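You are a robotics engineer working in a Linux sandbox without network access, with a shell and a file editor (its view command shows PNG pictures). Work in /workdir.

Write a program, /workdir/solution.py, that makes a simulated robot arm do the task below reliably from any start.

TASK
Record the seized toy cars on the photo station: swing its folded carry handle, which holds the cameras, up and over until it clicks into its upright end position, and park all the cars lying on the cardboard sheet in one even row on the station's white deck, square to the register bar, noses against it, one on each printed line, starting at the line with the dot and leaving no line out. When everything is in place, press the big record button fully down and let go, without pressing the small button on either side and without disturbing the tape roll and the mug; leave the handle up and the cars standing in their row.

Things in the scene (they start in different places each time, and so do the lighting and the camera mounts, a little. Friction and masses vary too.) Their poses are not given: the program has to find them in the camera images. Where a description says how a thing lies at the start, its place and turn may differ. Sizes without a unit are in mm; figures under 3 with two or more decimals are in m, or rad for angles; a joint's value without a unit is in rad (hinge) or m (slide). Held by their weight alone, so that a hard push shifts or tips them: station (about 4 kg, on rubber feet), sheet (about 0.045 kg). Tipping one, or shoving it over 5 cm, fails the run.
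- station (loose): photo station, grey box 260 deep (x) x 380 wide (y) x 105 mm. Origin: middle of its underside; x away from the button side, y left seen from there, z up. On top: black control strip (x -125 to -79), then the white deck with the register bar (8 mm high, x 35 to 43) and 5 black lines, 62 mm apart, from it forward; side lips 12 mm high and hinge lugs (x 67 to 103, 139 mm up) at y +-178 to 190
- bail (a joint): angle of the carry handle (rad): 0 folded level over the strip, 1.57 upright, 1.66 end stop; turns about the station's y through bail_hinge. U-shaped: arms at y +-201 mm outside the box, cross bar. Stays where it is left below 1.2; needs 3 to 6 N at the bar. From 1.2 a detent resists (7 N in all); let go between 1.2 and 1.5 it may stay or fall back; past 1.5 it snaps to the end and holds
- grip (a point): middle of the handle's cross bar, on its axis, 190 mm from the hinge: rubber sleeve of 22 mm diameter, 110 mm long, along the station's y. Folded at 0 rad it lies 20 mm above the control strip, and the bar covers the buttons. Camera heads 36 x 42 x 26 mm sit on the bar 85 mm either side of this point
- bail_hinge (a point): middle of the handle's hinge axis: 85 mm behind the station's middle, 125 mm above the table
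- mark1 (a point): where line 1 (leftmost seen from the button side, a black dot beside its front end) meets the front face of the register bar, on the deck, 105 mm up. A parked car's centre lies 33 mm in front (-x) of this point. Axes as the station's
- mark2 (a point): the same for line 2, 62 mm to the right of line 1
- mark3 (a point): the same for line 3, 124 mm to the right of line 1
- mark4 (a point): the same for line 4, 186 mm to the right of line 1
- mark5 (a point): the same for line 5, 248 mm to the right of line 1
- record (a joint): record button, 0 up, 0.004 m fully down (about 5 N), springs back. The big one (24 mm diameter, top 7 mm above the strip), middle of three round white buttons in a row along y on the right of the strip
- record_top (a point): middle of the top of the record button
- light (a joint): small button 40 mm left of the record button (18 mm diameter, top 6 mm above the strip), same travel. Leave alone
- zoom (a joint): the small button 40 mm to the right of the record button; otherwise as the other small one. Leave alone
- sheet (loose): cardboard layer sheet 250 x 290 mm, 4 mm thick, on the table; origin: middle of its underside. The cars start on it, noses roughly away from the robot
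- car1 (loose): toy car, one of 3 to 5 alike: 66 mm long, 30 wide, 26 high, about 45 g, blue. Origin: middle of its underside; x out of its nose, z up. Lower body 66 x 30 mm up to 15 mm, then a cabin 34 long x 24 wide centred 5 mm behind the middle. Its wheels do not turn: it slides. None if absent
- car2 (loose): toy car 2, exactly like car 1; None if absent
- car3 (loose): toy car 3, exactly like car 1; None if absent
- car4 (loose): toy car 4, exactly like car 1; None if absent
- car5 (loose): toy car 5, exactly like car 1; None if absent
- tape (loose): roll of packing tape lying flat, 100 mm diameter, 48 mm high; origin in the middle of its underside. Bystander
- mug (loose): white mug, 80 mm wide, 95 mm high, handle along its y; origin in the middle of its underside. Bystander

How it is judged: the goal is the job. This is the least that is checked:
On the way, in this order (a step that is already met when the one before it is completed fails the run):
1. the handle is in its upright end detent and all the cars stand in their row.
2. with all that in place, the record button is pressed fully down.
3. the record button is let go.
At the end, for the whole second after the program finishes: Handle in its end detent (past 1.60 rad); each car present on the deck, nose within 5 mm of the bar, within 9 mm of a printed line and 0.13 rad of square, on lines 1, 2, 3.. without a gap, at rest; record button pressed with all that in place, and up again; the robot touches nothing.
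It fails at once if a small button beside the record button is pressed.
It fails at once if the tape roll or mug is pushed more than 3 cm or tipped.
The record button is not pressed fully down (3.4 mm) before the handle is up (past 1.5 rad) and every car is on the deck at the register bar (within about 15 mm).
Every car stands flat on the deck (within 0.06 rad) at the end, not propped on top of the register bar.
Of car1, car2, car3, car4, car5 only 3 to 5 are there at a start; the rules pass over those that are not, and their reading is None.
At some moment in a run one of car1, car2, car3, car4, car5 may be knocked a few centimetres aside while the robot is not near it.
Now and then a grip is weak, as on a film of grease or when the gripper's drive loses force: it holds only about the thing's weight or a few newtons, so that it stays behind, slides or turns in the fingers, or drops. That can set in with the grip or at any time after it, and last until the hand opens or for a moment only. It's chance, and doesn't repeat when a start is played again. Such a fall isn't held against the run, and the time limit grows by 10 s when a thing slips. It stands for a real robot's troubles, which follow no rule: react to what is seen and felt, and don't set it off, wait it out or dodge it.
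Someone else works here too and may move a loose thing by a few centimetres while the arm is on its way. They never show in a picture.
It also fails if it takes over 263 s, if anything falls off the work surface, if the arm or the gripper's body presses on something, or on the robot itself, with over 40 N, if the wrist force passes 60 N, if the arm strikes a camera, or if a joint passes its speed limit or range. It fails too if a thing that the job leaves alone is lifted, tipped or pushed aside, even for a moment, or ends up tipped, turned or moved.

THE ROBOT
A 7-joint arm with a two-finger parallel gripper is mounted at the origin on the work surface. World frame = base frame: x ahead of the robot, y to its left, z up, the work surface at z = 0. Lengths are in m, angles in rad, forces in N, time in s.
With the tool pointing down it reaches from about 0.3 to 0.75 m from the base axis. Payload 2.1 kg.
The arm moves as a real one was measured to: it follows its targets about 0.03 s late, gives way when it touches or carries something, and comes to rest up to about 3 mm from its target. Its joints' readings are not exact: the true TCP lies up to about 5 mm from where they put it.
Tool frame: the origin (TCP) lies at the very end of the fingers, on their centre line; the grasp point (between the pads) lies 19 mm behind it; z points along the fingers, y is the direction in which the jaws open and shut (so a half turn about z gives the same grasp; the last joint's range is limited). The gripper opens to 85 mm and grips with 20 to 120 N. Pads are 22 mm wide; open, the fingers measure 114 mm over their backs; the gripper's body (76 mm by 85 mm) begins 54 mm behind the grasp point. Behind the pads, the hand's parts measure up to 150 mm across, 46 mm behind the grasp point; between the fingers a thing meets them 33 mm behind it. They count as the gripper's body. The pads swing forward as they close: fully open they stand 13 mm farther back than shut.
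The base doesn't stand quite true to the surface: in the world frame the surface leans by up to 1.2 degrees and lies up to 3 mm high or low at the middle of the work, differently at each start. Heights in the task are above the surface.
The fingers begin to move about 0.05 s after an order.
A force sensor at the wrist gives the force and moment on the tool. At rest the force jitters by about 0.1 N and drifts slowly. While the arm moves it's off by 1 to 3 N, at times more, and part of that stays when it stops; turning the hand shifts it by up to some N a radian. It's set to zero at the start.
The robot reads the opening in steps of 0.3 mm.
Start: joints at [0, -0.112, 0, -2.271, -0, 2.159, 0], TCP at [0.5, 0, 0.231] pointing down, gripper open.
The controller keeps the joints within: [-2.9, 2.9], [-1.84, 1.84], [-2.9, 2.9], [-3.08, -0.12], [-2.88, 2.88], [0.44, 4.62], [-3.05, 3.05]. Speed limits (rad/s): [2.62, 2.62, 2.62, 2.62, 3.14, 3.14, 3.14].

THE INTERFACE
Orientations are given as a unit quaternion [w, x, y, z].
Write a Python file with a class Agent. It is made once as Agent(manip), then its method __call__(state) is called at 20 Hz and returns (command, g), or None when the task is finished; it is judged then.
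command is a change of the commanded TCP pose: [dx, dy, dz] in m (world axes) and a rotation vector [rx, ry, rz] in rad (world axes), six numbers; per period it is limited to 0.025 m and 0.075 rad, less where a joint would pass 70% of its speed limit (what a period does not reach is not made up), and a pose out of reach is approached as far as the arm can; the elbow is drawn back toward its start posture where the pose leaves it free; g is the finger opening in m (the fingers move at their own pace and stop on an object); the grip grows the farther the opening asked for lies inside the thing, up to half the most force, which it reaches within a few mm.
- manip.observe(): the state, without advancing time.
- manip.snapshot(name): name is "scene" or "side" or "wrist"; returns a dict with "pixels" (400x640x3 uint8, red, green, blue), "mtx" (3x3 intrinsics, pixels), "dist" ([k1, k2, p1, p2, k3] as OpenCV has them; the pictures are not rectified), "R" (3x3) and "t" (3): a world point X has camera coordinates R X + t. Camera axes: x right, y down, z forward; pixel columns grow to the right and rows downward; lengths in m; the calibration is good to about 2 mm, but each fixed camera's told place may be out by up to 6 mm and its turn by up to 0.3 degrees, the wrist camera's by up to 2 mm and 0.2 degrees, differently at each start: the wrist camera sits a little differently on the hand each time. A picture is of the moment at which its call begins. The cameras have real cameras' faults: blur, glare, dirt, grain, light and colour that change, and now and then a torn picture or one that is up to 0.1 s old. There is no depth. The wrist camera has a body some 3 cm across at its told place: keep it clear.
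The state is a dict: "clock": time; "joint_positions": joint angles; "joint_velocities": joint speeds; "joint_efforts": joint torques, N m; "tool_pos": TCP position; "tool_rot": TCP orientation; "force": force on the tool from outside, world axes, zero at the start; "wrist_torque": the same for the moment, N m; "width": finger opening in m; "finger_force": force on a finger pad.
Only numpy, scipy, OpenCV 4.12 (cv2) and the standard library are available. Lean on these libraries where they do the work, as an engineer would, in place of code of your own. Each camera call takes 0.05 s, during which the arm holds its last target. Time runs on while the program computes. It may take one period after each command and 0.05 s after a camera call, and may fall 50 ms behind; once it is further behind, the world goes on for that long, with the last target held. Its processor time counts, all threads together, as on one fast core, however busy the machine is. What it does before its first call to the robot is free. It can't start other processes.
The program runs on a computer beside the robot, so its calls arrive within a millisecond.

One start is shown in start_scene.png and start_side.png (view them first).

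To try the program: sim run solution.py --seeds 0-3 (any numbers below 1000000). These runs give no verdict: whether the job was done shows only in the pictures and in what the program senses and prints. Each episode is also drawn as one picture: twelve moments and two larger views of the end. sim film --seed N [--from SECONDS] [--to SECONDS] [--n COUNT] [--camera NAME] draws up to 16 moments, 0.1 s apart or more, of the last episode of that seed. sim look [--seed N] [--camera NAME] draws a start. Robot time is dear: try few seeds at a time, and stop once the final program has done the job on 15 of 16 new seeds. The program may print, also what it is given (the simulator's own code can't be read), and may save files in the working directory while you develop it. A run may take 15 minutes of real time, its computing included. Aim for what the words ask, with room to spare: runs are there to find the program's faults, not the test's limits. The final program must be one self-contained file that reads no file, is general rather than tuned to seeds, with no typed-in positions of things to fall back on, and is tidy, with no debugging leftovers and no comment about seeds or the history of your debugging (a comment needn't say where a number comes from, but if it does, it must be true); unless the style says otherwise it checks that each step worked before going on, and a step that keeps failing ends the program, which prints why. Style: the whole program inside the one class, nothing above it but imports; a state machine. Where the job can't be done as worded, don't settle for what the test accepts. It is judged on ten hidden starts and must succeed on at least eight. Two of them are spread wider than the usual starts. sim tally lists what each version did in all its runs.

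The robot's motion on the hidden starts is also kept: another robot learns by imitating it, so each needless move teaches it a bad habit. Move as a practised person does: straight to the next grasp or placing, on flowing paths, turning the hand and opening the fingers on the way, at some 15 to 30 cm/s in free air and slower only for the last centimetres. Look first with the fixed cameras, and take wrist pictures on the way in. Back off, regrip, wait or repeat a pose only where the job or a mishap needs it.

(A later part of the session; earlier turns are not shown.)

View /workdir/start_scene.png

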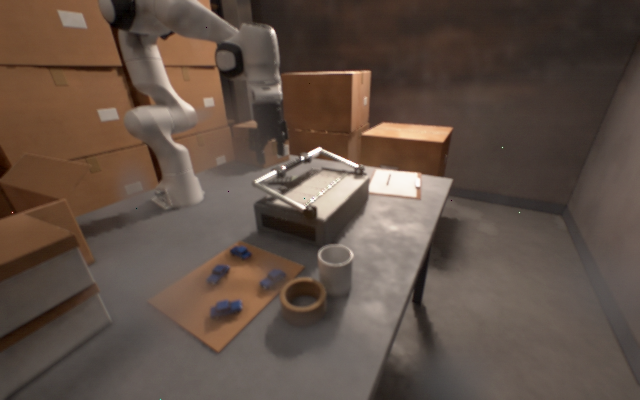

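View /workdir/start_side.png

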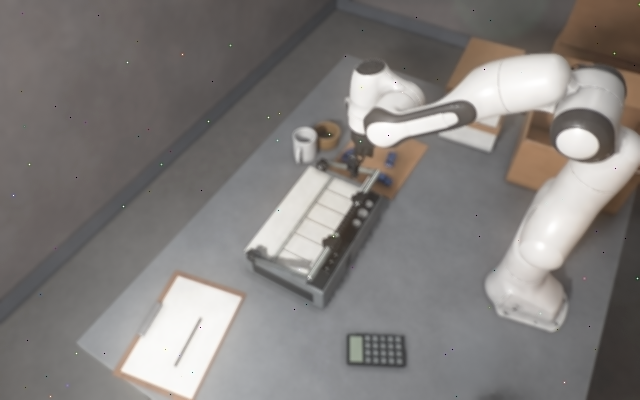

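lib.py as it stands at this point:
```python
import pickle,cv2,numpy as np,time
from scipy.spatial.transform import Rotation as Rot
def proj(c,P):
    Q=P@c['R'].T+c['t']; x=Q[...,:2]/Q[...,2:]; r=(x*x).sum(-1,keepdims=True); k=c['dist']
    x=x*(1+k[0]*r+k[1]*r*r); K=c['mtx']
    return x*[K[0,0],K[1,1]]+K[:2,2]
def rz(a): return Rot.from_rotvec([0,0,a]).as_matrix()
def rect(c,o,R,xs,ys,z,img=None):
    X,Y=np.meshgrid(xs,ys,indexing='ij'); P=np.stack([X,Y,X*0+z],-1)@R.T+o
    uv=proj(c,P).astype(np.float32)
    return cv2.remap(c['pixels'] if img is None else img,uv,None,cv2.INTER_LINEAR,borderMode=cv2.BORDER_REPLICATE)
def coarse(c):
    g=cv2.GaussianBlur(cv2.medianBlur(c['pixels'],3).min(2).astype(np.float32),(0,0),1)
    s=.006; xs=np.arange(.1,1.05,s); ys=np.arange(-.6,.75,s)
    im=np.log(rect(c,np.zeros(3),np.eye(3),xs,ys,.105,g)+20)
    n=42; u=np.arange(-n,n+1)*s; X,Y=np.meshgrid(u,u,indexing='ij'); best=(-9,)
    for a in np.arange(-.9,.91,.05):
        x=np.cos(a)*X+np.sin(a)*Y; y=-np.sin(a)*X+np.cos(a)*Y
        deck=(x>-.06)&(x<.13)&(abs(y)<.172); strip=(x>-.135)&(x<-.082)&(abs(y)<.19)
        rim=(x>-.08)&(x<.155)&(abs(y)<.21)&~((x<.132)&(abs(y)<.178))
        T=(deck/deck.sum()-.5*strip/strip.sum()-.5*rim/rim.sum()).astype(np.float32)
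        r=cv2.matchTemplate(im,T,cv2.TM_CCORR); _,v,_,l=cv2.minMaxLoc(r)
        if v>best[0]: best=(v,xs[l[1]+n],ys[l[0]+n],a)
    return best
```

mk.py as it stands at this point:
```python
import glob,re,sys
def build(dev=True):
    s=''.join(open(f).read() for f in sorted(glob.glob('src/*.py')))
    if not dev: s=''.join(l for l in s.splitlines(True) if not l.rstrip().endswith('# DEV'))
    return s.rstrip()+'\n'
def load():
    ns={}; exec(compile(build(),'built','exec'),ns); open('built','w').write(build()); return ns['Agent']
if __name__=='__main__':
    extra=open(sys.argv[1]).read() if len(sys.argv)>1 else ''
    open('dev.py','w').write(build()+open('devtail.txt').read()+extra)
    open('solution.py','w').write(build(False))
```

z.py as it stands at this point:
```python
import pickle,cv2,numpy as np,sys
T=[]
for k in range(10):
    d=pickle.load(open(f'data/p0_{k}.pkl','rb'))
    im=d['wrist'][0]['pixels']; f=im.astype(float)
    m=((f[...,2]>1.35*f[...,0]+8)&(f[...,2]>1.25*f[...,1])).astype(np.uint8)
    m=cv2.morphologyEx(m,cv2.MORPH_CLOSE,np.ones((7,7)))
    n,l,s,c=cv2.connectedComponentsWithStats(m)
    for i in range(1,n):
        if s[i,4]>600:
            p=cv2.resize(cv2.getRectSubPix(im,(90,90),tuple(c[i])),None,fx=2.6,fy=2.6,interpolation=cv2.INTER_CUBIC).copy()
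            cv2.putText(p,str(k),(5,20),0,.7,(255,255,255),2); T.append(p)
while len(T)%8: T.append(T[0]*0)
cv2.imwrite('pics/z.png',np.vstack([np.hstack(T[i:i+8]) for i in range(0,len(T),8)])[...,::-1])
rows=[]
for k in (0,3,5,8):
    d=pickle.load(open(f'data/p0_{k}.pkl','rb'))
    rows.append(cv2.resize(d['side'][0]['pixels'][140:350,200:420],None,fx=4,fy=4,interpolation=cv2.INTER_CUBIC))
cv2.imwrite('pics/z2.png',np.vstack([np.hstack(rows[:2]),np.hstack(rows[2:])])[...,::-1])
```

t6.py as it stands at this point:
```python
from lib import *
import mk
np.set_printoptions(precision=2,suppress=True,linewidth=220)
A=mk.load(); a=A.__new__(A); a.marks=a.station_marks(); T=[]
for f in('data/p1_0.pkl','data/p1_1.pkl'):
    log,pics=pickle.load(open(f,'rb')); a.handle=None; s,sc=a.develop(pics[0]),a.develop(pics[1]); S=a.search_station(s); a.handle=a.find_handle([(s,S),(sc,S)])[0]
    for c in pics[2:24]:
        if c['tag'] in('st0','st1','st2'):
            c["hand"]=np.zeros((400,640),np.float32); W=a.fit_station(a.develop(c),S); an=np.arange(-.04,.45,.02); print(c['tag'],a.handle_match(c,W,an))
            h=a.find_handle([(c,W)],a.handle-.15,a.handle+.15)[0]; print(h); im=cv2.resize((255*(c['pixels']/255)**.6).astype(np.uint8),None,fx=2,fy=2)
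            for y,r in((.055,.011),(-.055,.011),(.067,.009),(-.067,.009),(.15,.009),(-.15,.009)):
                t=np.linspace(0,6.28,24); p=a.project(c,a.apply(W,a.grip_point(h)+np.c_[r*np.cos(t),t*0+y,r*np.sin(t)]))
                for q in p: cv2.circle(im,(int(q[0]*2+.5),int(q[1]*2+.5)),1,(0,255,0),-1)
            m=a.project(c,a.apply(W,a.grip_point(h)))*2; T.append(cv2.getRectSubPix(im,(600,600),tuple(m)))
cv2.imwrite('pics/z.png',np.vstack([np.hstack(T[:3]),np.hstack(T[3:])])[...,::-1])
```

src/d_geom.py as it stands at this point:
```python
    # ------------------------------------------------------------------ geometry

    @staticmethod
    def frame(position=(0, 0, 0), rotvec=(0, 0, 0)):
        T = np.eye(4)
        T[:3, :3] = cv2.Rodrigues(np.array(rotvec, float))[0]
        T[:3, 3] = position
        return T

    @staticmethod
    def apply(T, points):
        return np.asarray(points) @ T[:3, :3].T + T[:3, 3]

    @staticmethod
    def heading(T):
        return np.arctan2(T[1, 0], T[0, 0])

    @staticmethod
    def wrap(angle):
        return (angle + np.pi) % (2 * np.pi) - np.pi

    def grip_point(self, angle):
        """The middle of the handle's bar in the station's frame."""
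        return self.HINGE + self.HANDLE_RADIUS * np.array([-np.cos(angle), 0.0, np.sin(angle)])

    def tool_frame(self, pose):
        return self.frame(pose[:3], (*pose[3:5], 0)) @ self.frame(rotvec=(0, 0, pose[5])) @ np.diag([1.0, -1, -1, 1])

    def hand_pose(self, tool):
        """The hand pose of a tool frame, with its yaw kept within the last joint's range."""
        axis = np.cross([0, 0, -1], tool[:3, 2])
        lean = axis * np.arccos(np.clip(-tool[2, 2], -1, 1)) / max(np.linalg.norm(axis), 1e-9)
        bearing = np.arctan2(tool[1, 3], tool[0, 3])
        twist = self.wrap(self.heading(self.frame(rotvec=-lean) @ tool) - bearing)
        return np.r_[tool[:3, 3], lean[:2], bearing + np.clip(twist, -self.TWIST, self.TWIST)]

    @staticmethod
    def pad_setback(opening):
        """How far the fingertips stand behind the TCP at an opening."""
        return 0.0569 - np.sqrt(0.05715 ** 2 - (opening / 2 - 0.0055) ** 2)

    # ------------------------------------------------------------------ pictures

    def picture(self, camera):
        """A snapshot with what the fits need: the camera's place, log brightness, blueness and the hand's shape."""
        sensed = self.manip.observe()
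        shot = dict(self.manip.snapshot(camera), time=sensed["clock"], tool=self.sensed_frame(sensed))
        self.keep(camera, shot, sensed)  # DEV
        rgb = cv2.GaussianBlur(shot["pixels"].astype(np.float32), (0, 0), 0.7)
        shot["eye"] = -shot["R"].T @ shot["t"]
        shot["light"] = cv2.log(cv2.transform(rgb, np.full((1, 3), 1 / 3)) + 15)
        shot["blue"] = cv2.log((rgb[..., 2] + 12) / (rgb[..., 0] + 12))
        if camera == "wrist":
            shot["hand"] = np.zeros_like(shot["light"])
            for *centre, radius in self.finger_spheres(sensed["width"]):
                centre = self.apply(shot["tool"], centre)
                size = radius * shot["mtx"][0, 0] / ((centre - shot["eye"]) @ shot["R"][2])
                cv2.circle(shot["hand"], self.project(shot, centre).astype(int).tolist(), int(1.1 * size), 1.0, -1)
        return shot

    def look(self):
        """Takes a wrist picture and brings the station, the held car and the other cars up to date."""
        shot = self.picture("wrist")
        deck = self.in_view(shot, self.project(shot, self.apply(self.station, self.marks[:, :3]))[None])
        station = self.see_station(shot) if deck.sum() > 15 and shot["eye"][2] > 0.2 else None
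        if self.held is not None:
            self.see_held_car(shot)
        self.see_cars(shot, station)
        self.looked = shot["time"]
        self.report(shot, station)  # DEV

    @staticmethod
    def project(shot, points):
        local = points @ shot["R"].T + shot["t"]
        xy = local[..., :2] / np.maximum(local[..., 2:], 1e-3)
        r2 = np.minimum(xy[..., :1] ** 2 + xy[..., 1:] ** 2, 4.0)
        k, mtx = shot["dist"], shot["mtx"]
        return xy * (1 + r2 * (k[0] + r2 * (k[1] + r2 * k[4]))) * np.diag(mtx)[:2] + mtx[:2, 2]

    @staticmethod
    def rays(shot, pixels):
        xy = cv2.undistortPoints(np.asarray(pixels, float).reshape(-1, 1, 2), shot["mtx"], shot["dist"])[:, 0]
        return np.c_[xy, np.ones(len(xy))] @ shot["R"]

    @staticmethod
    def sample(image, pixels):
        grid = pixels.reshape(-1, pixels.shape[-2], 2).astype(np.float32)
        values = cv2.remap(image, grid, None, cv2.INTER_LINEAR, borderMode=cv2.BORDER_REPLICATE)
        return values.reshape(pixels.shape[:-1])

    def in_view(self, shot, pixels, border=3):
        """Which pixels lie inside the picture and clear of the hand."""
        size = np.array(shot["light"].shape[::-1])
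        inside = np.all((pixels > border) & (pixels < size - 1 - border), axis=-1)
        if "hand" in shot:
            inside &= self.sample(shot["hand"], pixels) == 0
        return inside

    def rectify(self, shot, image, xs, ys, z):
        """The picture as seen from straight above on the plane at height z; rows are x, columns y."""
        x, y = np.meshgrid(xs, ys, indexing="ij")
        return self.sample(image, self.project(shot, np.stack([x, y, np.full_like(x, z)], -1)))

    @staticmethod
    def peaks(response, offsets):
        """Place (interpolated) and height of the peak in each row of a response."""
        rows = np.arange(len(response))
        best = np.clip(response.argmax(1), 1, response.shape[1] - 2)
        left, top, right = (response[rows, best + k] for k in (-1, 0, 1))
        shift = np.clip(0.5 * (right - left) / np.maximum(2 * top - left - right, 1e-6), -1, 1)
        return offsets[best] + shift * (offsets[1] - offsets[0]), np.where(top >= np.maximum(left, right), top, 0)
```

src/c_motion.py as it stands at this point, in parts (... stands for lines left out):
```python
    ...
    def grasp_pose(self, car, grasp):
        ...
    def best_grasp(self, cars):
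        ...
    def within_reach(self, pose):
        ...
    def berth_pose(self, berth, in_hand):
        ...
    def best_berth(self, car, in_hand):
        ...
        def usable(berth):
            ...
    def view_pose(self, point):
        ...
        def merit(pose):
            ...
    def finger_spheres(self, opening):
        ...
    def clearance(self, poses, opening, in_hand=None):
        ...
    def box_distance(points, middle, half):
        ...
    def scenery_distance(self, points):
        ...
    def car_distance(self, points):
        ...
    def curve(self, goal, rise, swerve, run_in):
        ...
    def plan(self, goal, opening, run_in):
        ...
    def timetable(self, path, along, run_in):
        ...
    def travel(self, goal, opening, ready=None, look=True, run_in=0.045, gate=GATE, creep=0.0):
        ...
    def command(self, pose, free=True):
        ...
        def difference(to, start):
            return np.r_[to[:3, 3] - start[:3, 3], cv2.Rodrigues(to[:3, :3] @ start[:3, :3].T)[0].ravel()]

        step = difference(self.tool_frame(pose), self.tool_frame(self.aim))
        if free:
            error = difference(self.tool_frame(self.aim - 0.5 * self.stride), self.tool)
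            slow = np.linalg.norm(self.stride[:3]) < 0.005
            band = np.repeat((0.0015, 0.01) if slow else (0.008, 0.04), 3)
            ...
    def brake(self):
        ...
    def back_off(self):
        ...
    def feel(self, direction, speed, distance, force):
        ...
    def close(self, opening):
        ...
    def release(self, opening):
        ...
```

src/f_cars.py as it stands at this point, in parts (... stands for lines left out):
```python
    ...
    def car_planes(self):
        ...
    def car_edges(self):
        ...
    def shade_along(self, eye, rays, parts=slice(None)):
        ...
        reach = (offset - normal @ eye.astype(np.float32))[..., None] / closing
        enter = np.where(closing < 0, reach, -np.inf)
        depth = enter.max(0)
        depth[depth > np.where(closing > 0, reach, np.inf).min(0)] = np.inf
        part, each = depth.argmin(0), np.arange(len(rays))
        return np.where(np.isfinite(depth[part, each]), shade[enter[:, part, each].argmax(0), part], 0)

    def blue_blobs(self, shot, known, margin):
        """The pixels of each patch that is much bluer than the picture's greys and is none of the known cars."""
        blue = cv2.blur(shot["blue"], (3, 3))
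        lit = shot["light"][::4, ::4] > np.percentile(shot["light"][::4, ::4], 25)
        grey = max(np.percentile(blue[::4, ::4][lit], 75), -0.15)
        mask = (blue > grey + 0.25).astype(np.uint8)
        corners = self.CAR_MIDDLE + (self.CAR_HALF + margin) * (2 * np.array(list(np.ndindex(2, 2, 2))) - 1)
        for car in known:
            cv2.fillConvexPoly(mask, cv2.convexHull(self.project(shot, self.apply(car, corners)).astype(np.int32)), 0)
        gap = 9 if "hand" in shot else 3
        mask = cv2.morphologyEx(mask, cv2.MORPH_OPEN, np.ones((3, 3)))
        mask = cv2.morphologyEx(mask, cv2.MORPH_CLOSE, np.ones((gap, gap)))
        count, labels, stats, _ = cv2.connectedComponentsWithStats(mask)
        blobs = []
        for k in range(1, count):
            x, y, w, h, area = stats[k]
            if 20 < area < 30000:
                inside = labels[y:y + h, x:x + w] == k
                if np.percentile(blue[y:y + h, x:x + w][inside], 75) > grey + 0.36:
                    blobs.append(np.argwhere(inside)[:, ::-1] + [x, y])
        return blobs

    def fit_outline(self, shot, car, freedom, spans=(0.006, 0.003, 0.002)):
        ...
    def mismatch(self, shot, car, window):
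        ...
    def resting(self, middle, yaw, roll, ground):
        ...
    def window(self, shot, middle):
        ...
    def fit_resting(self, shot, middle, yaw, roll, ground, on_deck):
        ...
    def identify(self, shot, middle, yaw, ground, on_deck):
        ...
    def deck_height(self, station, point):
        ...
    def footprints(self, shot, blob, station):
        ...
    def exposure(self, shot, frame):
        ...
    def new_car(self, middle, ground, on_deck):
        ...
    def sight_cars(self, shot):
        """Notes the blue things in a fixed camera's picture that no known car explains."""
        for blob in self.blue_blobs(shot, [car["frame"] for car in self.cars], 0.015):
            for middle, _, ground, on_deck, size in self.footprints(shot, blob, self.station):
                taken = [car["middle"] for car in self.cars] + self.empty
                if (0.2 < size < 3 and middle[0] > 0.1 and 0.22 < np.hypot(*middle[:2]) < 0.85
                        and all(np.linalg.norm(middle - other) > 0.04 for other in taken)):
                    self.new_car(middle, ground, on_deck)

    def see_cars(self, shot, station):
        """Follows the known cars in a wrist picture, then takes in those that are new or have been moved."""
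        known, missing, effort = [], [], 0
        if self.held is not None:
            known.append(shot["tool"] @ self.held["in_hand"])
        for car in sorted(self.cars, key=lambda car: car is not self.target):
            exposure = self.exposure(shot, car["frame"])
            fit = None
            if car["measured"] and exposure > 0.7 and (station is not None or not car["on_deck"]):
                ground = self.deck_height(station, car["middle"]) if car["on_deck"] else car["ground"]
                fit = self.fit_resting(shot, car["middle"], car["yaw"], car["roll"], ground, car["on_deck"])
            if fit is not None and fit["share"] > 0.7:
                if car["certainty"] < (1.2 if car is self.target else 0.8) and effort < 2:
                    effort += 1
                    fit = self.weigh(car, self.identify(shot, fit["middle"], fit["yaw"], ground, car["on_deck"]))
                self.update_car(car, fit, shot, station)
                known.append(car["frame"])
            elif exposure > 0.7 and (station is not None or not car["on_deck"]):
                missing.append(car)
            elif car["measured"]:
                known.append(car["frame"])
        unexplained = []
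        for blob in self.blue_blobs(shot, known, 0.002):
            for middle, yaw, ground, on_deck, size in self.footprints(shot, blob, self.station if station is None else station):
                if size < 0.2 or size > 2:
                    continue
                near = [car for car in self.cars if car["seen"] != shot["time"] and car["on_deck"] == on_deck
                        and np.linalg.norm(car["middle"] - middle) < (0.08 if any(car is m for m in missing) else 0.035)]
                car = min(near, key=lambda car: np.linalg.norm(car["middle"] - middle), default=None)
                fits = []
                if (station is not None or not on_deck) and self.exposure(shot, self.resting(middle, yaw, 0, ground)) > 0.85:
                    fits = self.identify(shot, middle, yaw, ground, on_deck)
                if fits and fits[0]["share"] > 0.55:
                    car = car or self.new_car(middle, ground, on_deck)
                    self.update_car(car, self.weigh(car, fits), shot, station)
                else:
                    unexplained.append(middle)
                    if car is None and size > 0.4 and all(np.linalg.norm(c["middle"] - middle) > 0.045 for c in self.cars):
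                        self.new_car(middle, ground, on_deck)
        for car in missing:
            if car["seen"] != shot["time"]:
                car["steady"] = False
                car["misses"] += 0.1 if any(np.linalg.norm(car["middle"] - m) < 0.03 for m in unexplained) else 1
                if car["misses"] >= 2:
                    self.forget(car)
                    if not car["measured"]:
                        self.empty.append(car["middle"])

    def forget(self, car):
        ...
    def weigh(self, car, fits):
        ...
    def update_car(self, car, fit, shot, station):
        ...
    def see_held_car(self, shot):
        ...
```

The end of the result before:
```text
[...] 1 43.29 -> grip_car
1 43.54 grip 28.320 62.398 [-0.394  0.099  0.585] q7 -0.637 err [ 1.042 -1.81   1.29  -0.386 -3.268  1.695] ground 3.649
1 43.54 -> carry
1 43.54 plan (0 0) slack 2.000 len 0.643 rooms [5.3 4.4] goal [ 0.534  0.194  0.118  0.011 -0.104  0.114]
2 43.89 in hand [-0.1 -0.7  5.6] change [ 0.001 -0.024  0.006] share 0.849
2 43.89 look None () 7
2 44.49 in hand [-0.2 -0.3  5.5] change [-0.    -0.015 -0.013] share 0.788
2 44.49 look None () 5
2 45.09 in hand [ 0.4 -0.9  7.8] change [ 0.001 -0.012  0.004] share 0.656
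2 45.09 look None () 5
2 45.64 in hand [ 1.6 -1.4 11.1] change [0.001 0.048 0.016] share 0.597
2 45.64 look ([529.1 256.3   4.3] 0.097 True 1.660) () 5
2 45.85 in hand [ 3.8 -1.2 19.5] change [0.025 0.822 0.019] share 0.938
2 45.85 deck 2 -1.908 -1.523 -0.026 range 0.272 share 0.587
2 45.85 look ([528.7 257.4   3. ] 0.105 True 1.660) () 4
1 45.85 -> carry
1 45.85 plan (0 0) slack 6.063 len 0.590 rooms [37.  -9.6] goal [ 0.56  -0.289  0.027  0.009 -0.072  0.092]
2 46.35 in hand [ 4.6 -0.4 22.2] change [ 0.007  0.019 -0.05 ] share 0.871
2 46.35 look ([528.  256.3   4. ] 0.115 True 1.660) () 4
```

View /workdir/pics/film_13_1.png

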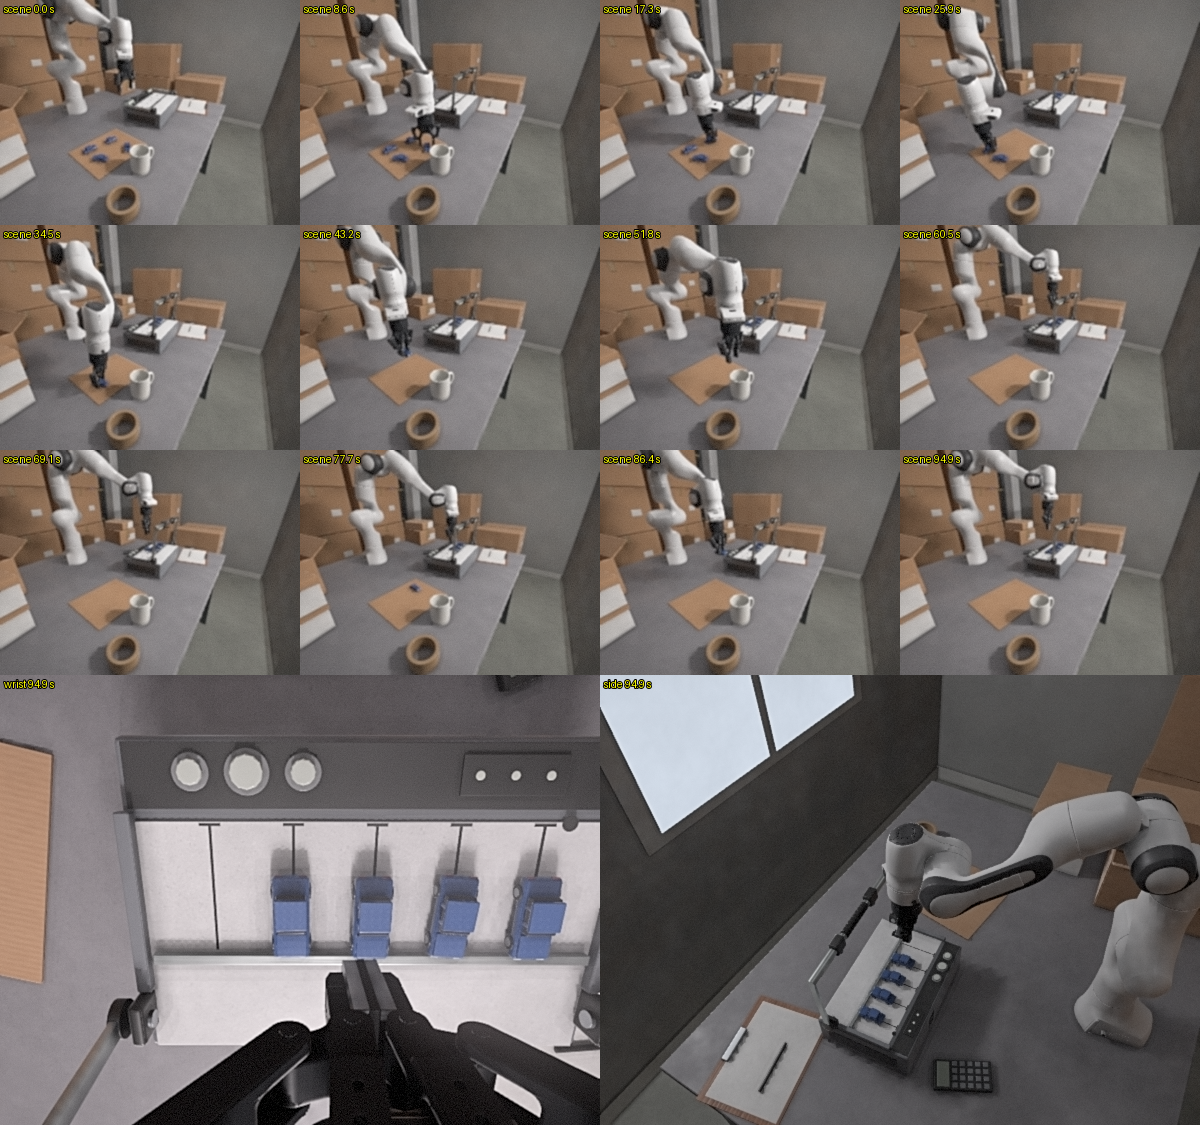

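```bash
cd /workdir; cat > viz.py <<'E'
from lib import *
import dev,sys
np.set_printoptions(precision=2,suppress=True,linewidth=220)
class M:
    def observe(s): return s.c['st']
    def snapshot(s,n): return {k:s.c[k] for k in('pixels','mtx','dist','R','t')}
def load(k):
    log,pics=pickle.load(open(f'runs/{k}.pkl','rb'))
    for p in pics: p['pixels']=cv2.imdecode(p['pixels'],1)
    return log,pics
a=dev.Agent(M())
def shot(c):
    a.manip.c=c; a.sensed=c['st']; s=a.picture(c['name']); a.pics=[]; return s
def draw(c,car,size=200):
    m=a.project(c,a.apply(car,a.CAR_MIDDLE)); h=.046*360/((car[:3,3]-c['eye'])@c['R'][2])
    st=np.linspace(-h,h,size); px=np.stack(np.meshgrid(st,st),-1)+m
    im=cv2.remap(c['pixels'],px.astype(np.float32),None,cv2.INTER_CUBIC)
    sh=a.shade_along(a.apply(np.linalg.inv(car),c['eye']),a.rays(c,px.reshape(-1,2))@car[:3,:3]).reshape(size,size)
    e=(sh!=np.roll(sh,1,0))|(sh!=np.roll(sh,1,1)); im[e]=(im[e]*.5+np.array([0,255,0])*.5); return im
def mont(T,n,f='pics/z.png'):
    while len(T)%n: T.append(T[0]*0)
    cv2.imwrite(f,np.vstack([np.hstack(T[i:i+n]) for i in range(0,len(T),n)])[...,::-1])
def overlay(c):
    s=shot(c); im=c['pixels'].copy(); cars=[(x['frame'],(0,255,0) if x['seen']==c['time'] else (255,0,0)) for x in c.get('cars',[])]
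    if c.get('held'): cars.append((c['tool']@c['held']['in_hand'],(255,255,0)))
    for F,col in cars:
        for q in a.project(s,a.apply(F,a.edges[0])):
            if abs(q).max()<2000: cv2.circle(im,(int(q[0]+.5),int(q[1]+.5)),0,col)
        q=a.project(s,a.apply(F,[.036,0,.01]))
        if abs(q).max()<2000: cv2.circle(im,(int(q[0]),int(q[1])),2,col,-1)
    if c.get('station') is not None:
        for q in a.project(s,a.apply(c['station'],a.marks[:,:3])): cv2.circle(im,(int(q[0]+.5),int(q[1]+.5)),1,(255,0,255))
    cv2.putText(im,f"{c['time']:.2f} {c['state']}",(5,20),0,.6,(255,0,0),2); return im
if __name__=='__main__':
    log,pics=load(sys.argv[1]); ts=list(map(float,sys.argv[2:]))
    if len(ts)==2: P=[c for c in pics if ts[0]<=c['time']<=ts[1]]; P=[P[i] for i in sorted(set(np.linspace(0,len(P)-1,9).round().astype(int)))]
    else: P=[min(pics,key=lambda c:abs(c['time']-t)) for t in ts]
    mont([overlay(c) for c in P],3)
E
python3 viz.py 0 9.57 10.82 12.15 28.55 31.21 37.44 37.64 39.74 81; awk '$2>54' runs/0.txt | cut -c1-200 | grep -v 'in hand' | tail -120
```

View /workdir/pics/z.png

```text
2 59.92 deck 1 -2.877 -3.010 -0.079 range 0.222 share 0.774
2 59.92 look ([526.5 255.7   3.1] 0.104 True 1.660) ((T [524.2 256.3 121.1] -0.079 0 0.717 5.717 S None)) 4
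1 60.88 -> grip_car
1 61.12 grip 64.015 65.978 [-3.485  1.474  1.303] q7 2.211 err [ 0.8  1.   5.1 -1.8 -0.9 11.3] ground 108.087
1 61.12 -> carry
1 61.12 plan (0 0) slack 2.000 len 0.530 rooms [-6.4 11. ] goal [ 0.513 -0.127  0.011 -0.102  0.007 -1.65 ]
2 61.58 deck 1 -2.077 -3.750 -0.075 range 0.176 share 0.755
2 61.58 look ([525.5 256.4   2.6] 0.112 True 1.660) () 3
2 62.23 look ([524.1 252.5  -2. ] 0.103 False 1.660) () 3
2 62.88 look None () 3
2 63.08 look None () 3
2 63.27 look None () 3
1 64.03 -> set_down
1 64.22 touch True [-2.1 -0.4  5.8] car z [ -54.9 -378.3    5.3]
1 64.38 -> choose
1 64.38 -> reach_car
1 64.38 plan (0 0) slack 1.763 len 0.511 rooms [-13.4   8.5] goal [ 0.507  0.23   0.113 -0.017 -0.098 -0.174]
2 64.72 look None (( [ 512.8 -123.8   16. ] -0.128 0 0.652 1.233 S None)) 4
2 65.33 look None () 4
2 65.92 deck 2 -23.081 -23.360 -0.182 range 0.219 share 0.652
2 65.92 look ([527.7 255.4   4.7] 0.103 False 1.660) ((T [509.3 230.2 122.7] -0.079 0 0.652 3.289 S None) ( [ 517.8 -125.3   16. ] -0.155 0 0.745 1.233 S None)) 4
2 66.12 deck 1 -0.735 -1.797 0.003 range 0.262 share 0.630
2 66.12 deck 2 -21.791 -24.370 -0.181 range 0.223 share 0.585
2 66.12 look ([527.9 256.3   4.1] 0.108 True 1.660) ((T [511.  230.  122.1] -0.073 0 0.585 4.518 S None) ( [ 518.2 -123.3   16.5] -0.148 0 0.638 2.349 S None)) 4
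2 66.33 deck 2 -22.058 -24.433 -0.185 range 0.221 share 0.706
2 66.33 look ([527.9 257.1   4.5] 0.110 True 1.660) ((T [510.9 230.4 122.4] -0.075 0 0.706 4.518 S None)) 4
1 67.28 -> grip_car
1 67.53 grip 28.025 63.310 [-0.259  0.199  0.178] q7 0.622 err [  1.3   0.1   0.9  -1.3  -1.  -11.2] ground 109.388
1 67.53 -> carry
1 67.53 plan (0 0) slack 2.000 len 0.164 rooms [1.  4.4] goal [ 0.527  0.257  0.118  0.011 -0.098  0.11 ]
2 67.73 deck 1 0.603 -3.226 -0.100 range 0.201 share 0.694
2 67.73 look ([527.8 257.3   4.7] 0.107 True 1.660) () 3
2 67.93 look ([528.1 257.5   4.9] 0.109 True 1.660) () 3
2 68.13 look ([528.1 257.    4.4] 0.106 True 1.660) () 3
1 69.08 -> set_down
1 69.53 touch True [-1.4  0.3  5.5] car z [-0.8 -0.  99.4]
2 69.58 slide [-0.697  0.246  1.882] [-0.2  0.1 99.7]
2 69.63 slide [-0.67   0.21   1.281] [ 0.2 -0.  99.8]
2 69.68 slide [-1.038  0.616  0.876] [ 1.  -0.2 99.8]
2 69.73 slide [-0.459  0.45   1.48 ] [ 2.4 -0.4 99.8]
2 69.78 slide [-0.798  1.123  1.435] [ 4.1 -0.4 99.7]
2 69.83 slide [-4.8  0.3  2.8] [ 5.4 -0.5 99.7]
1 69.98 -> choose
1 69.98 -> reach_car
1 69.98 plan (0 0) slack 2.000 len 0.537 rooms [ 4.  12.9] goal [ 0.517 -0.123  0.008 -0.015 -0.099 -0.148]
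2 70.43 deck 2 -0.624 -2.251 -0.057 range 0.206 share 0.755
2 70.43 deck 0 -0.913 -0.241 0.047 range 0.252 share 0.568
2 70.43 look ([527.8 256.9   3.9] 0.108 True 1.660) () 4
2 71.08 look ([526.8 256.2   4.5] 0.123 True 1.660) ((T [ 519.1 -122.8   16.5] -0.124 0 0.826 2.349 S None)) 4
2 71.73 look None ((T [ 519.2 -121.1   15.9] -0.109 0 1.000 2.349 S None)) 4
2 71.93 look None ((T [ 519.7 -123.3   11.4] -0.215 0 0.646 3.272 - None)) 4
2 72.13 look None ((T [ 518.7 -120.3   16.9] -0.127 0 0.981 3.272 - None)) 4
2 72.33 look None ((T [ 518.6 -120.5   17.8] -0.126 0 0.925 3.272 S None)) 4
1 72.98 -> grip_car
1 73.23 grip 28.320 61.377 [0.071 0.133 0.576] q7 -0.208 err [ 1.3  0.7  2.  -0.8 -0.7 -8.5] ground 4.793
1 73.23 -> carry
1 73.23 plan (0 0) slack 2.000 len 0.485 rooms [5.8 4.4] goal [ 0.532  0.194  0.12   0.012 -0.101  0.123]
2 73.58 look None () 3
2 74.18 look None () 3
2 74.68 deck 2 -3.321 -1.860 -0.104 range 0.281 share 0.575
2 74.68 look ([528.8 255.9   5. ] 0.102 False 1.660) () 3
2 74.88 look ([529.  256.9   5.3] 0.104 True 1.660) () 3
2 75.08 look ([528.3 256.9   5.1] 0.106 True 1.660) () 3
1 75.93 -> set_down
1 76.38 touch True [-2.  -0.4  4.8] car z [ -1.3 -61.8  99.5]
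2 76.43 slide [0.105 0.218 1.106] [ -0.3 -61.6  99.7]
2 76.48 slide [-0.868 -0.013  0.639] [  0.  -61.8  99.7]
2 76.53 slide [-0.795 -0.187  0.742] [  0.8 -61.9  99.6]
2 76.58 slide [-0.723  0.068  0.64 ] [  2.2 -61.9  99.6]
2 76.63 slide [-0.928  0.585  0.41 ] [  3.9 -61.8  99.6]
2 76.68 slide [-5.  -0.5  5.6] [  4.7 -61.9  99.5]
1 76.83 -> choose
1 76.83 -> inspect
1 76.83 plan (0 0) slack 1.421 len 0.258 rooms [-17.8  79.9] goal [0.504 0.218 0.269 0.    0.005 0.106]
2 78.33 deck 2 -0.823 -2.351 -0.037 range 0.310 share 0.812
2 78.33 deck 3 -2.662 -1.241 -0.044 range 0.305 share 0.833
2 78.33 deck 0 -1.608 0.024 -0.029 range 0.355 share 0.587
2 78.33 look ([529.8 257.5   4.6] 0.105 True 1.660) () 4
2 78.43 deck 2 -1.470 -2.295 -0.060 range 0.309 share 0.720
2 78.43 deck 3 -0.904 -1.289 -0.045 range 0.304 share 0.750
2 78.43 deck 1 -1.942 -1.873 -0.025 range 0.326 share 0.587
2 78.43 deck 0 -1.978 -0.204 -0.032 range 0.353 share 0.565
2 78.43 look ([529.8 257.6   4.6] 0.107 True 1.660) () 4
1 78.43 -> press
1 78.43 plan (0 0) slack 5.046 len 0.235 rooms [80.1 12.5] goal [0.435 0.157 0.12  0.003 0.001 0.107]
2 79.03 deck 0 -0.032 -0.479 0.027 range 0.416 share 0.717
2 79.03 deck 1 1.121 -2.022 -0.068 range 0.385 share 0.692
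2 79.03 look ([529.2 257.5   5.2] 0.106 True 1.660) () 4
2 79.23 look ([528.7 256.9   6.3] 0.106 True 1.660) () 4
2 79.43 look ([528.3 257.    6.3] 0.106 True 1.660) () 4
2 80.13 press [-105.3  -89.8  117.7] 0.000
2 80.18 press [-105.2  -89.7  116.4] 0.357
2 80.23 press [-105.1  -89.7  115.4] 0.379
2 80.28 press [-105.   -89.6  114.7] 0.715
2 80.33 press [-105.1  -89.6  113.8] 0.645
2 80.38 press [-105.2  -89.6  112.8] 0.726
2 80.43 press [-105.2  -89.6  111.5] 0.926
2 80.48 press [-105.2  -89.6  110.1] 2.253
2 80.53 press [-105.2  -89.6  109. ] 2.822
2 80.58 press [-105.3  -89.6  108.3] 3.715
2 80.63 press [-105.3  -89.6  107.7] 4.442
2 80.68 press [-105.3  -89.6  107. ] 4.953
2 80.73 press [-105.3  -89.6  106.2] 14.429
2 80.78 press [-105.3  -89.6  106.3] 13.006
1 80.78 -> inspect
1 80.78 plan (0 0) slack 2.000 len 0.293 rooms [-3.1 79.9] goal [ 0.502  0.218  0.27   0.001 -0.     0.106]
2 82.18 deck 2 -0.775 -2.398 -0.044 range 0.310 share 0.851
2 82.18 deck 3 -1.198 -1.586 -0.049 range 0.305 share 0.792
2 82.18 deck 0 -2.057 -0.058 -0.041 range 0.355 share 0.565
2 82.18 look ([529.8 257.5   4.5] 0.106 True 1.660) () 4
2 82.28 deck 2 -1.121 -2.124 -0.049 range 0.310 share 0.765
2 82.28 deck 3 -1.672 -1.124 -0.051 range 0.305 share 0.729
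2 82.28 deck 0 -1.864 -0.242 -0.037 range 0.354 share 0.652
2 82.28 look ([529.5 257.7   4.5] 0.106 True 1.660) () 4
2 82.48 deck 2 -1.529 -2.073 -0.050 range 0.318 share 0.824
2 82.48 deck 3 -0.709 -1.124 -0.042 range 0.313 share 0.833
2 82.48 deck 1 -1.670 -1.878 -0.019 range 0.335 share 0.587
2 82.48 deck 0 -1.725 -0.091 -0.018 range 0.362 share 0.609
2 82.48 look ([529.4 257.6   4.3] 0.106 True 1.660) () 4
1 82.48 -> None
```

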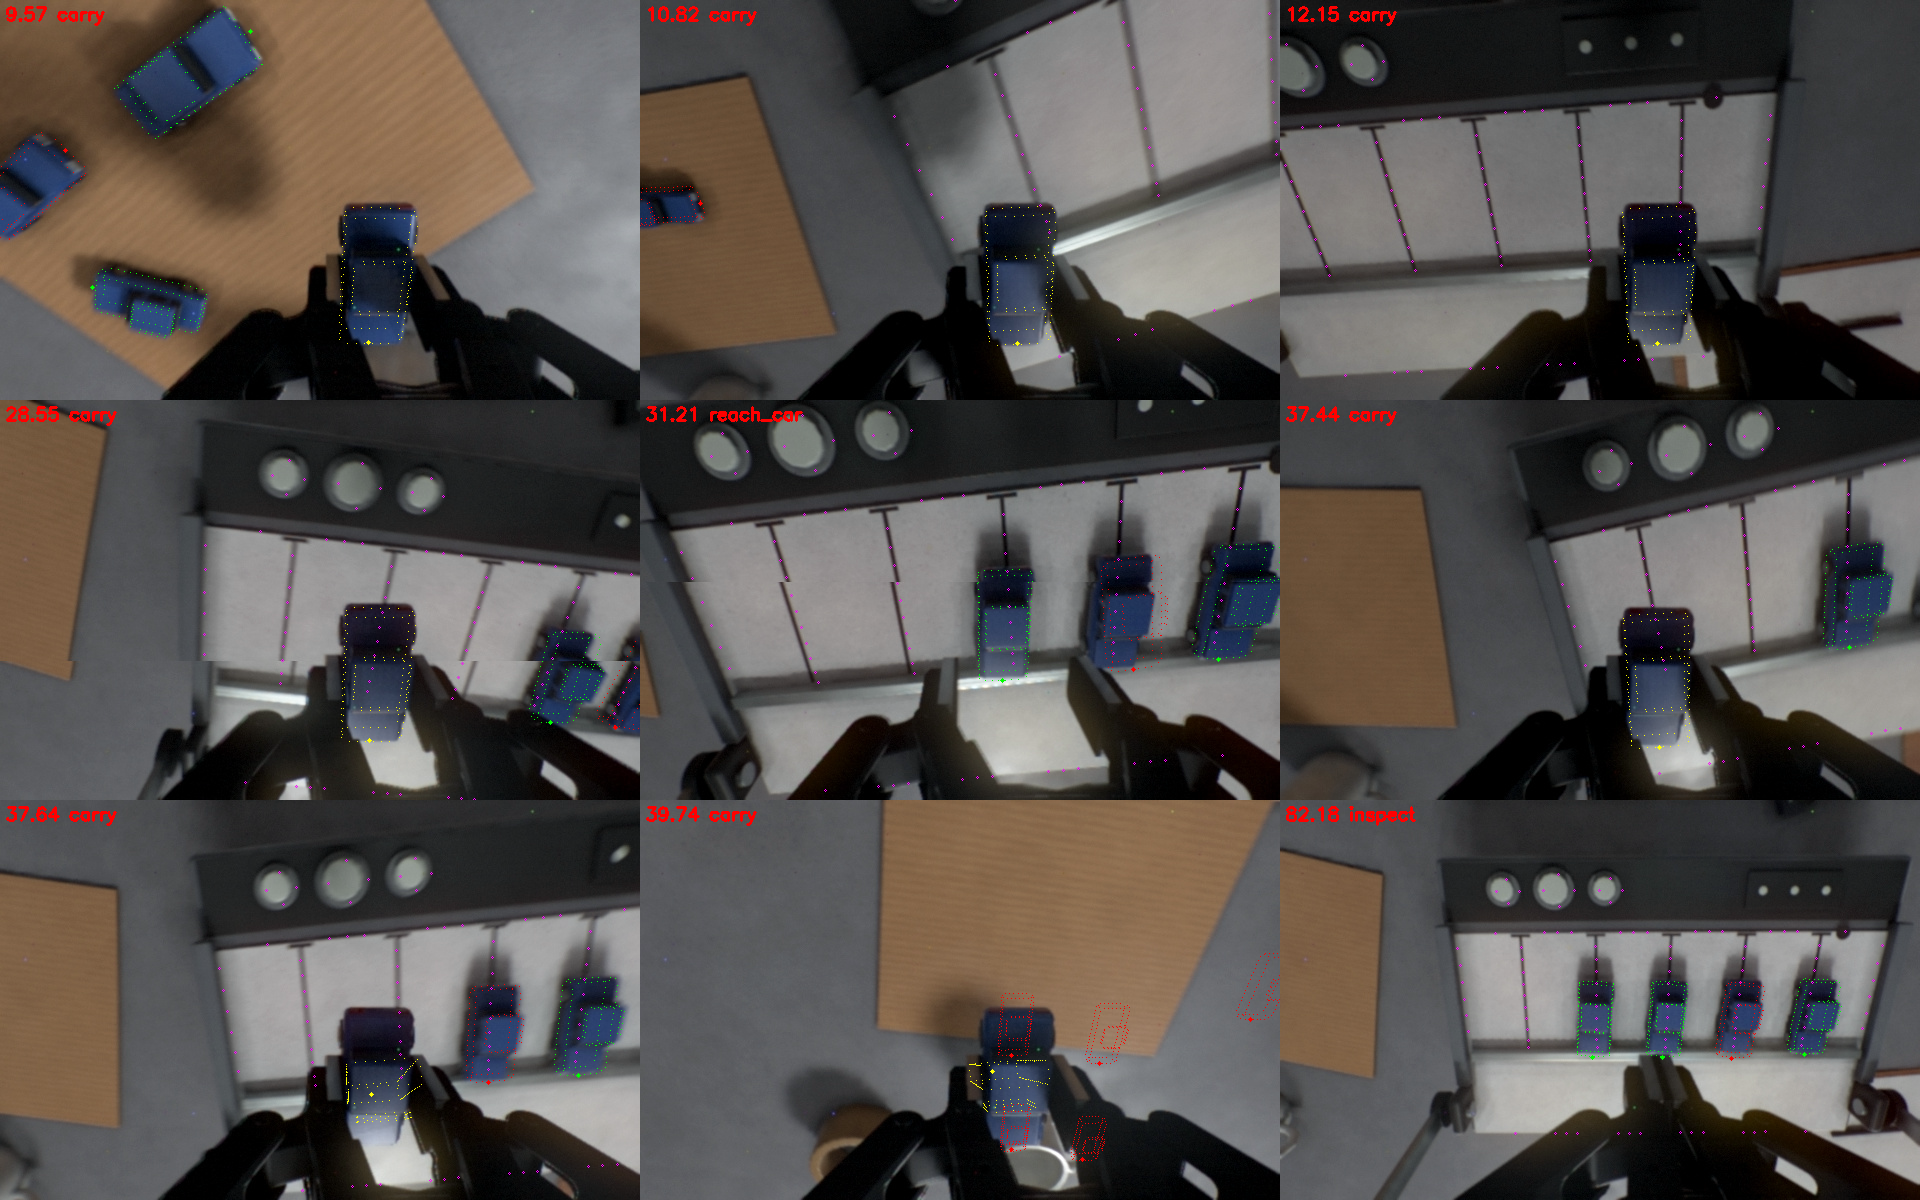

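```bash
cd /workdir; cat > t9.py <<'E'
from lib import *
np.set_printoptions(precision=3,suppress=True)
X=[];Y=[]
for f in('data/p1_0.pkl','data/p1_1.pkl'):
    log,_=pickle.load(open(f,'rb')); log=[l for l in log if l[0]['clock']<19]
    seq=[]
    for i,l in enumerate(log):
        if i: seq+= [(l[1],None)]*(int(round((l[0]['clock']-log[i-1][0]['clock'])/.05))-1)
        seq.append((l[1],l[0]['tool_pos']))
    for i in range(8,len(seq)):
        if seq[i][1] is not None:
            X.append(np.array([seq[i-j][0]-seq[i-j-1][0] for j in range(6)]).T); Y.append(seq[i][1]-seq[i][0])
X=np.array(X);Y=np.array(Y)
for ax in range(3):
    h=np.linalg.lstsq(X[:,ax],Y[:,ax],rcond=None)[0]; print(h,np.std(Y[:,ax]-X[:,ax]@h)*1e3,np.std(Y[:,ax]+.5*X[:,ax,0])*1e3)
E
python3 t9.py; python3 - <<'E'
s=open('src/d_geom.py').read()
s=s.replace('''        if self.held is not None:
            self.see_held_car(shot)
''','')
open('src/d_geom.py','w').write(s)
s=open('src/c_motion.py').read()
s=s.replace("(0.0015, 0.01) if slow else (0.008, 0.04)","(0.003, 0.015) if slow else (0.008, 0.04)")
open('src/c_motion.py','w').write(s)
s=open('src/f_cars.py').read()
s=s.replace("def blue_blobs(self, shot, known, margin):","def blue_blobs(self, shot, known):")
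s=s.replace('''        corners = self.CAR_MIDDLE + (self.CAR_HALF + margin) * (2 * np.array(list(np.ndindex(2, 2, 2))) - 1)
        for car in known:
''','''        for car, margin in known:
            corners = self.CAR_MIDDLE + (self.CAR_HALF + margin) * (2 * np.array(list(np.ndindex(2, 2, 2))) - 1)
''')
s=s.replace('[car["frame"] for car in self.cars], 0.015)','[(car["frame"], 0.015) for car in self.cars])').replace('known.append(shot["tool"] @ self.held["in_hand"])','known.append((shot["tool"] @ self.held["in_hand"], 0.01))').replace('known.append(car["frame"])','known.append((car["frame"], 0.002))').replace("self.blue_blobs(shot, known, 0.002)","self.blue_blobs(shot, known)")
open('src/f_cars.py','w').write(s)
E
python3 mk.py; for s in 0 6 7; do sim run dev.py --seeds $s; done; grep -h -E 'handle seen|grip |touch' runs/[123].txt | cut -c1-200
```

```text
[-1.236  0.309  0.522  0.56  -2.041  1.236] 0.6841366903434771 0.8447758066354217
[-0.866 -0.093  0.18   0.198 -0.375  0.364] 0.6238397727104895 1.0814735171665526
[-1.005 -0.493  0.192  0.543  0.404 -0.281] 0.4638499085500868 0.8319210374665916
seed 0: ran (144.26 s, 11.46 s of it while the program computed)
  peaks (forces smoothed over 0.04 s; joint_speed as a share of its limit): {'wrist_N': 22.08, 'joint_speed': 0.65}; upsets: ['car2 knocked at 46.7 s']
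  printed:
    47.6 s: the row is not in order; trying again.
    48.4 s: the car is not as it was; trying again.
    49.2 s: the car is not as it was; trying again.
    59.0 s: the car is not as it was; trying again.
    62.9 s: the car is not as it was; trying again.
    68.7 s: the row is not in order; trying again.
    69.5 s: the car is not as it was; trying again.
    74.3 s: the car is not as it was; trying again.
    78.8 s: the car is not as it was; trying again.
    110.2 s: the car is not as it was; trying again.
    122.0 s: the car is not as it was; trying again.
    122.0 s: the car is not as it was; trying again.
    130.5 s: the car is not as it was; trying again.
    134.4 s: the car is not as it was; trying again.
    Giving up at 142.3 s: one car will not stay in its place.
    run 1
seed 0 drawn, picture: /workdir/pics/film_15_0.png
1 run
seed 6: ran (51.83 s, 1.58 s of it while the program computed)
  peaks (forces smoothed over 0.04 s; joint_speed as a share of its limit): {'wrist_N': 21.09, 'joint_speed': 0.66}; upsets: ['car1 knocked at 19.1 s']
  printed:
    40.1 s: the row is not in order; trying again.
    41.0 s: the car is not as it was; trying again.
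    42.8 s: the row could not be checked (arrived); trying again.
    43.6 s: the row is not in order; trying again.
    44.6 s: the car is not as it was; trying again.
    Done at 50.2 s: handle up, 4 cars in their row, record pressed.
    run 2
seed 6 drawn, picture: /workdir/pics/film_16_6.png
1 run
seed 7: ran (47.43 s, 0.68 s of it while the program computed)
  peaks (forces smoothed over 0.04 s; joint_speed as a share of its limit): {'wrist_N': 22.08, 'joint_speed': 0.63}; upsets: ['car4 knocked at 33.1 s']
  printed:
    10.0 s: a car slipped out of the fingers; trying again.
    44.7 s: the row is not in order; trying again.
    45.0 s: the car is not as it was; trying again.
    Done at 46.0 s: handle up, 3 cars in their row, record pressed.
    run 3
seed 7 drawn, picture: /workdir/pics/film_17_7.png
1 run
1 0.00 handle seen at 0.200 1.825
1 5.15 handle seen at 1.590 1.486
1 8.99 grip 28.320 61.444 [ 2.59  -2.072  0.979] q7 0.800 err [ 1.128  0.501  1.529 -0.694 -3.007  1.162] ground 5.081
1 12.64 touch True [-0.248  0.212  2.542] car z [ -1.5 123.6 102.1]
1 16.44 grip 28.320 59.255 [-0.582 -0.322  0.455] q7 -0.409 err [ 0.917  0.294  1.241  0.904 -2.319  0.357] ground 7.569
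1 19.59 touch True [0.1 0.5 4.5] car z [ -1.4  61.6 103.6]
1 24.14 grip 28.320 63.210 [ 0.544 -0.099  0.556] q7 -0.611 err [ 0.863  0.211  1.174  0.737 -2.089  1.762] ground 1.385
1 28.10 touch True [-3.9 -1.7  7.5] car z [-1.4 -0.8 99. ]
1 32.35 grip 28.320 63.005 [-3.2 -5.4  0.1] q7 -2.855 err [ 1.757 -0.1    0.95   0.128 -0.655  2.198] ground 2.030
1 36.43 touch True [-2.  -0.6  5.9] car z [ -1.8 -62.   99.3]
1 40.93 grip 28.615 60.222 [-1.7 -6.4  0.6] q7 2.904 err [ 1.484 -0.824  1.413 -3.955  0.691  0.145] ground 2.613
1 45.21 touch True [-1.4 -0.5  6.7] car z [  -1.7 -124.2   99. ]
1 51.73 grip 27.435 59.233 [ 0.456  0.124 -0.263] q7 0.479 err [ 0.65   0.419  1.052  2.277 -0.944  1.945] ground 116.376
1 53.38 touch True [-3.4 -0.7  9.8] car z [  -2.  -124.   107.6]
1 56.80 grip 28.320 63.846 [ 0.417 -0.089 -0.138] q7 0.769 err [ 1.113  0.004  1.048 -0.009 -3.249 -0.38 ] ground 113.169
1 57.75 touch True [-0.2 -0.9  6.4] car z [ -0.9 123.6 104. ]
1 61.21 grip 28.320 64.132 [0.491 0.163 0.03 ] q7 0.740 err [ 0.771  0.321  1.098  3.154 -0.554  1.667] ground 112.879
1 62.01 touch True [-5.7 -4.  21.2] car z [ -1.5 123.1 103.7]
1 65.34 grip 28.320 64.043 [0.419 0.129 0.409] q7 0.742 err [ 0.543  0.731  1.17   2.992 -0.554  1.761] ground 113.258
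1 66.29 touch True [-1.6 -0.8  5. ] car z [ -1.5 123.5 104. ]
1 72.18 grip 28.320 64.034 [ 0.478  0.158 -0.094] q7 0.746 err [ 0.627  1.86   1.139  1.977 -1.08   1.836] ground 112.303
1 73.08 touch True [-0.3 -0.3  4.7] car z [ -1.4 125.4 103. ]
1 76.60 grip 28.320 63.401 [-0.01   0.133 -0.159] q7 0.725 err [ 0.385  1.751  1.03   2.984 -1.104  1.813] ground 111.816
1 77.35 touch True [-0.466 -0.396  3.985] car z [ -1.9 125.1 102.8]
1 81.79 grip 28.025 62.942 [ 0.093  0.181 -0.108] q7 0.464 err [ 0.248 -2.077  1.13  -1.497 -2.441 -0.247] ground 112.027
1 83.19 touch True [-0.6  0.1  5.2] car z [ -1.  -63.8 105.2]
1 85.79 grip 28.025 63.023 [ 0.465  0.13  -0.079] q7 0.572 err [ 0.82  -1.273  1.015  2.918 -0.642  1.735] ground 113.182
1 86.80 touch True [-2.3 -0.8  7. ] car z [ -0.8  -1.6 104.8]
1 89.72 grip 28.025 63.328 [ 0.295  0.429 -0.646] q7 0.641 err [ 0.763 -0.274  1.057  2.42  -0.888  0.407] ground 112.936
1 90.67 touch True [-7.  -3.2 26.3] car z [ -1.2  60.4 103.9]
1 93.30 grip 28.025 63.114 [ 0.578  0.057 -0.106] q7 0.591 err [ 1.289 -0.835  1.199 -0.368 -3.303  1.867] ground 112.782
1 94.20 touch True [-0.8 -0.1  5.3] car z [ -1.2  -0.3 105. ]
1 96.90 grip 28.025 63.306 [ 0.529  0.145 -0.081] q7 0.689 err [ 1.055 -0.267  1.202  2.802 -1.419 -0.587] ground 113.500
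1 97.50 touch True [-1.8 -0.6  7.1] car z [ -1.1  60.9 104.5]
1 100.51 grip 28.025 63.237 [ 0.526  0.298 -0.292] q7 0.477 err [ 0.957 -0.809  1.01  -1.351 -2.344  0.483] ground 111.826
1 101.46 touch True [-5.8 -1.5 16.5] car z [ -1.7 -63.  104. ]
1 103.72 grip 28.025 62.934 [ 0.445  0.113 -0.347] q7 0.567 err [ 1.255 -0.297  1.168  3.602 -1.461  1.961] ground 113.142
1 104.58 touch True [-0.654 -1.043  3.865] car z [ -1.5  -1.3 104.4]
1 107.47 grip 28.025 62.993 [ 0.353 -0.041 -0.178] q7 0.655 err [ 1.181  0.166  1.16   2.896 -1.427  0.509] ground 113.739
1 108.37 touch True [-1.3 -1.1  6.8] car z [ -0.7  61.4 105. ]
1 112.47 grip 28.025 63.388 [ 0.678 -0.028  0.079] q7 0.475 err [ 1.197  0.433  1.355  2.051 -1.52   1.814] ground 112.083
1 113.82 touch True [-1.4 -0.8  5.6] car z [ -1.4 -61.7 103.6]
1 116.43 grip 28.025 62.895 [ 0.237  0.206 -0.408] q7 0.522 err [ 1.035  0.671  1.034  2.902 -1.041  1.377] ground 113.478
1 117.08 touch True [-0.8 -0.8  5.2] car z [ -0.9  -0.2 105.2]
1 119.78 grip 28.025 63.856 [ 0.609  0.026 -0.044] q7 0.682 err [ 1.228  0.577  1.22   2.756 -1.312  1.41 ] ground 112.643
1 120.64 touch True [-0.411 -0.611  3.716] car z [ -1.   62.1 103.4]
1 124.99 grip 28.320 63.515 [ 0.205  0.535 -0.375] q7 0.731 err [ 1.329  2.271  1.485  2.225 -2.558  2.699] ground 112.747
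1 125.94 touch True [-0.883 -1.134  3.351] car z [ -1.5 125.8 103.6]
1 128.48 grip 28.025 63.359 [0.605 0.601 0.224] q7 0.660 err [ 0.883  2.244  1.387  0.771 -3.157  0.97 ] ground 113.063
1 129.33 touch True [-5.1 -2.6 17.6] car z [ -2.3  63.6 104. ]
1 132.84 grip 28.025 63.280 [0.508 0.109 0.   ] q7 0.675 err [ 0.437  2.04   1.289  3.145 -1.216  1.822] ground 113.175
1 133.49 touch True [-0.8 -1.1  5.5] car z [ -1.6  62.8 104.6]
1 136.92 grip 28.025 62.224 [ 0.286  0.047 -0.179] q7 0.471 err [ 0.531  1.008  1.112 -1.624 -2.868 -0.104] ground 112.914
1 137.72 touch True [0.834 0.265 2.77 ] car z [ -2.5 -61.  104.6]
1 140.99 grip 28.025 63.755 [ 0.346  0.213 -0.317] q7 0.652 err [ 0.628  1.352  1.24   2.2   -1.489  0.617] ground 112.888
1 141.84 touch True [-1.4 -0.9  9.3] car z [ -1.7  62.  103.6]
1 0.00 handle seen at 0.190 1.803
1 4.84 handle seen at 1.630 1.555
1 8.94 grip 28.320 61.910 [ 1.416 -1.671  0.518] q7 0.506 err [ 1.255  0.355  1.671 -0.916 -2.901  1.742] ground 6.881
1 12.89 touch True [-1.3  0.1  5.3] car z [ -1.4 123.4 100.5]
1 17.74 grip 28.320 62.342 [ 0.196 -0.236  0.766] q7 -0.522 err [ 0.547  0.508  1.017  0.865 -1.736  1.901] ground 6.683
1 21.99 touch True [-3.9 -0.7 14.5] car z [ -1.8  61.4 101.3]
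1 26.29 grip 28.320 62.110 [-2.129 -2.809  0.733] q7 -2.972 err [ 1.5   -0.228  0.938  0.455 -0.226  1.982] ground 5.802
1 30.04 touch True [-3.6 -0.4 12.7] car z [-2.  -0.2 98.6]
1 34.37 grip 28.320 63.296 [-1.985 -3.132  0.514] q7 -2.961 err [ 1.387 -0.14   0.889  0.355  0.126  0.413] ground 5.094
1 38.17 touch True [-1.9 -0.1  8.6] car z [ -2.1 -61.9  99.9]
1 42.84 handle seen at 1.630 2.505
1 0.00 handle seen at 0.100 1.463
1 5.10 handle seen at 1.610 1.545
1 9.05 grip 28.320 60.000 [-0.448  0.597  0.434] q7 -1.495 err [ 0.718  0.178  1.564  2.739 -2.     1.678] ground 1.819
1 11.35 grip 28.320 60.223 [-0.464  0.161  0.652] q7 -1.242 err [ 1.065 -0.117  1.176  1.187 -2.388  0.437] ground 0.341
1 14.95 touch True [-0.7 -0.7  6.7] car z [ -1.6 123.6 103.1]
1 19.30 grip 28.320 61.608 [-0.349  0.032  0.464] q7 -1.358 err [ 0.93  -0.073  1.142  1.212 -2.121  1.79 ] ground 1.019
1 23.00 touch True [-1.176 -0.153  3.834] car z [ -1.2  61.7 102.9]
1 27.50 grip 28.320 61.596 [-1.817  0.115  0.452] q7 -2.504 err [ 1.198 -0.219  1.293  1.136 -0.496  1.928] ground -2.494
1 31.30 touch True [-0.712  0.548  2.746] car z [ -1.9  -0.7 101.5]
1 37.49 grip 28.025 61.826 [ 0.089  0.183 -0.547] q7 0.413 err [ 0.839 -0.11   0.904  2.073 -1.241  1.819] ground 112.129
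1 39.34 touch True [-2.6 -0.6  9.3] car z [ -2.3  -0.3 104.8]
```

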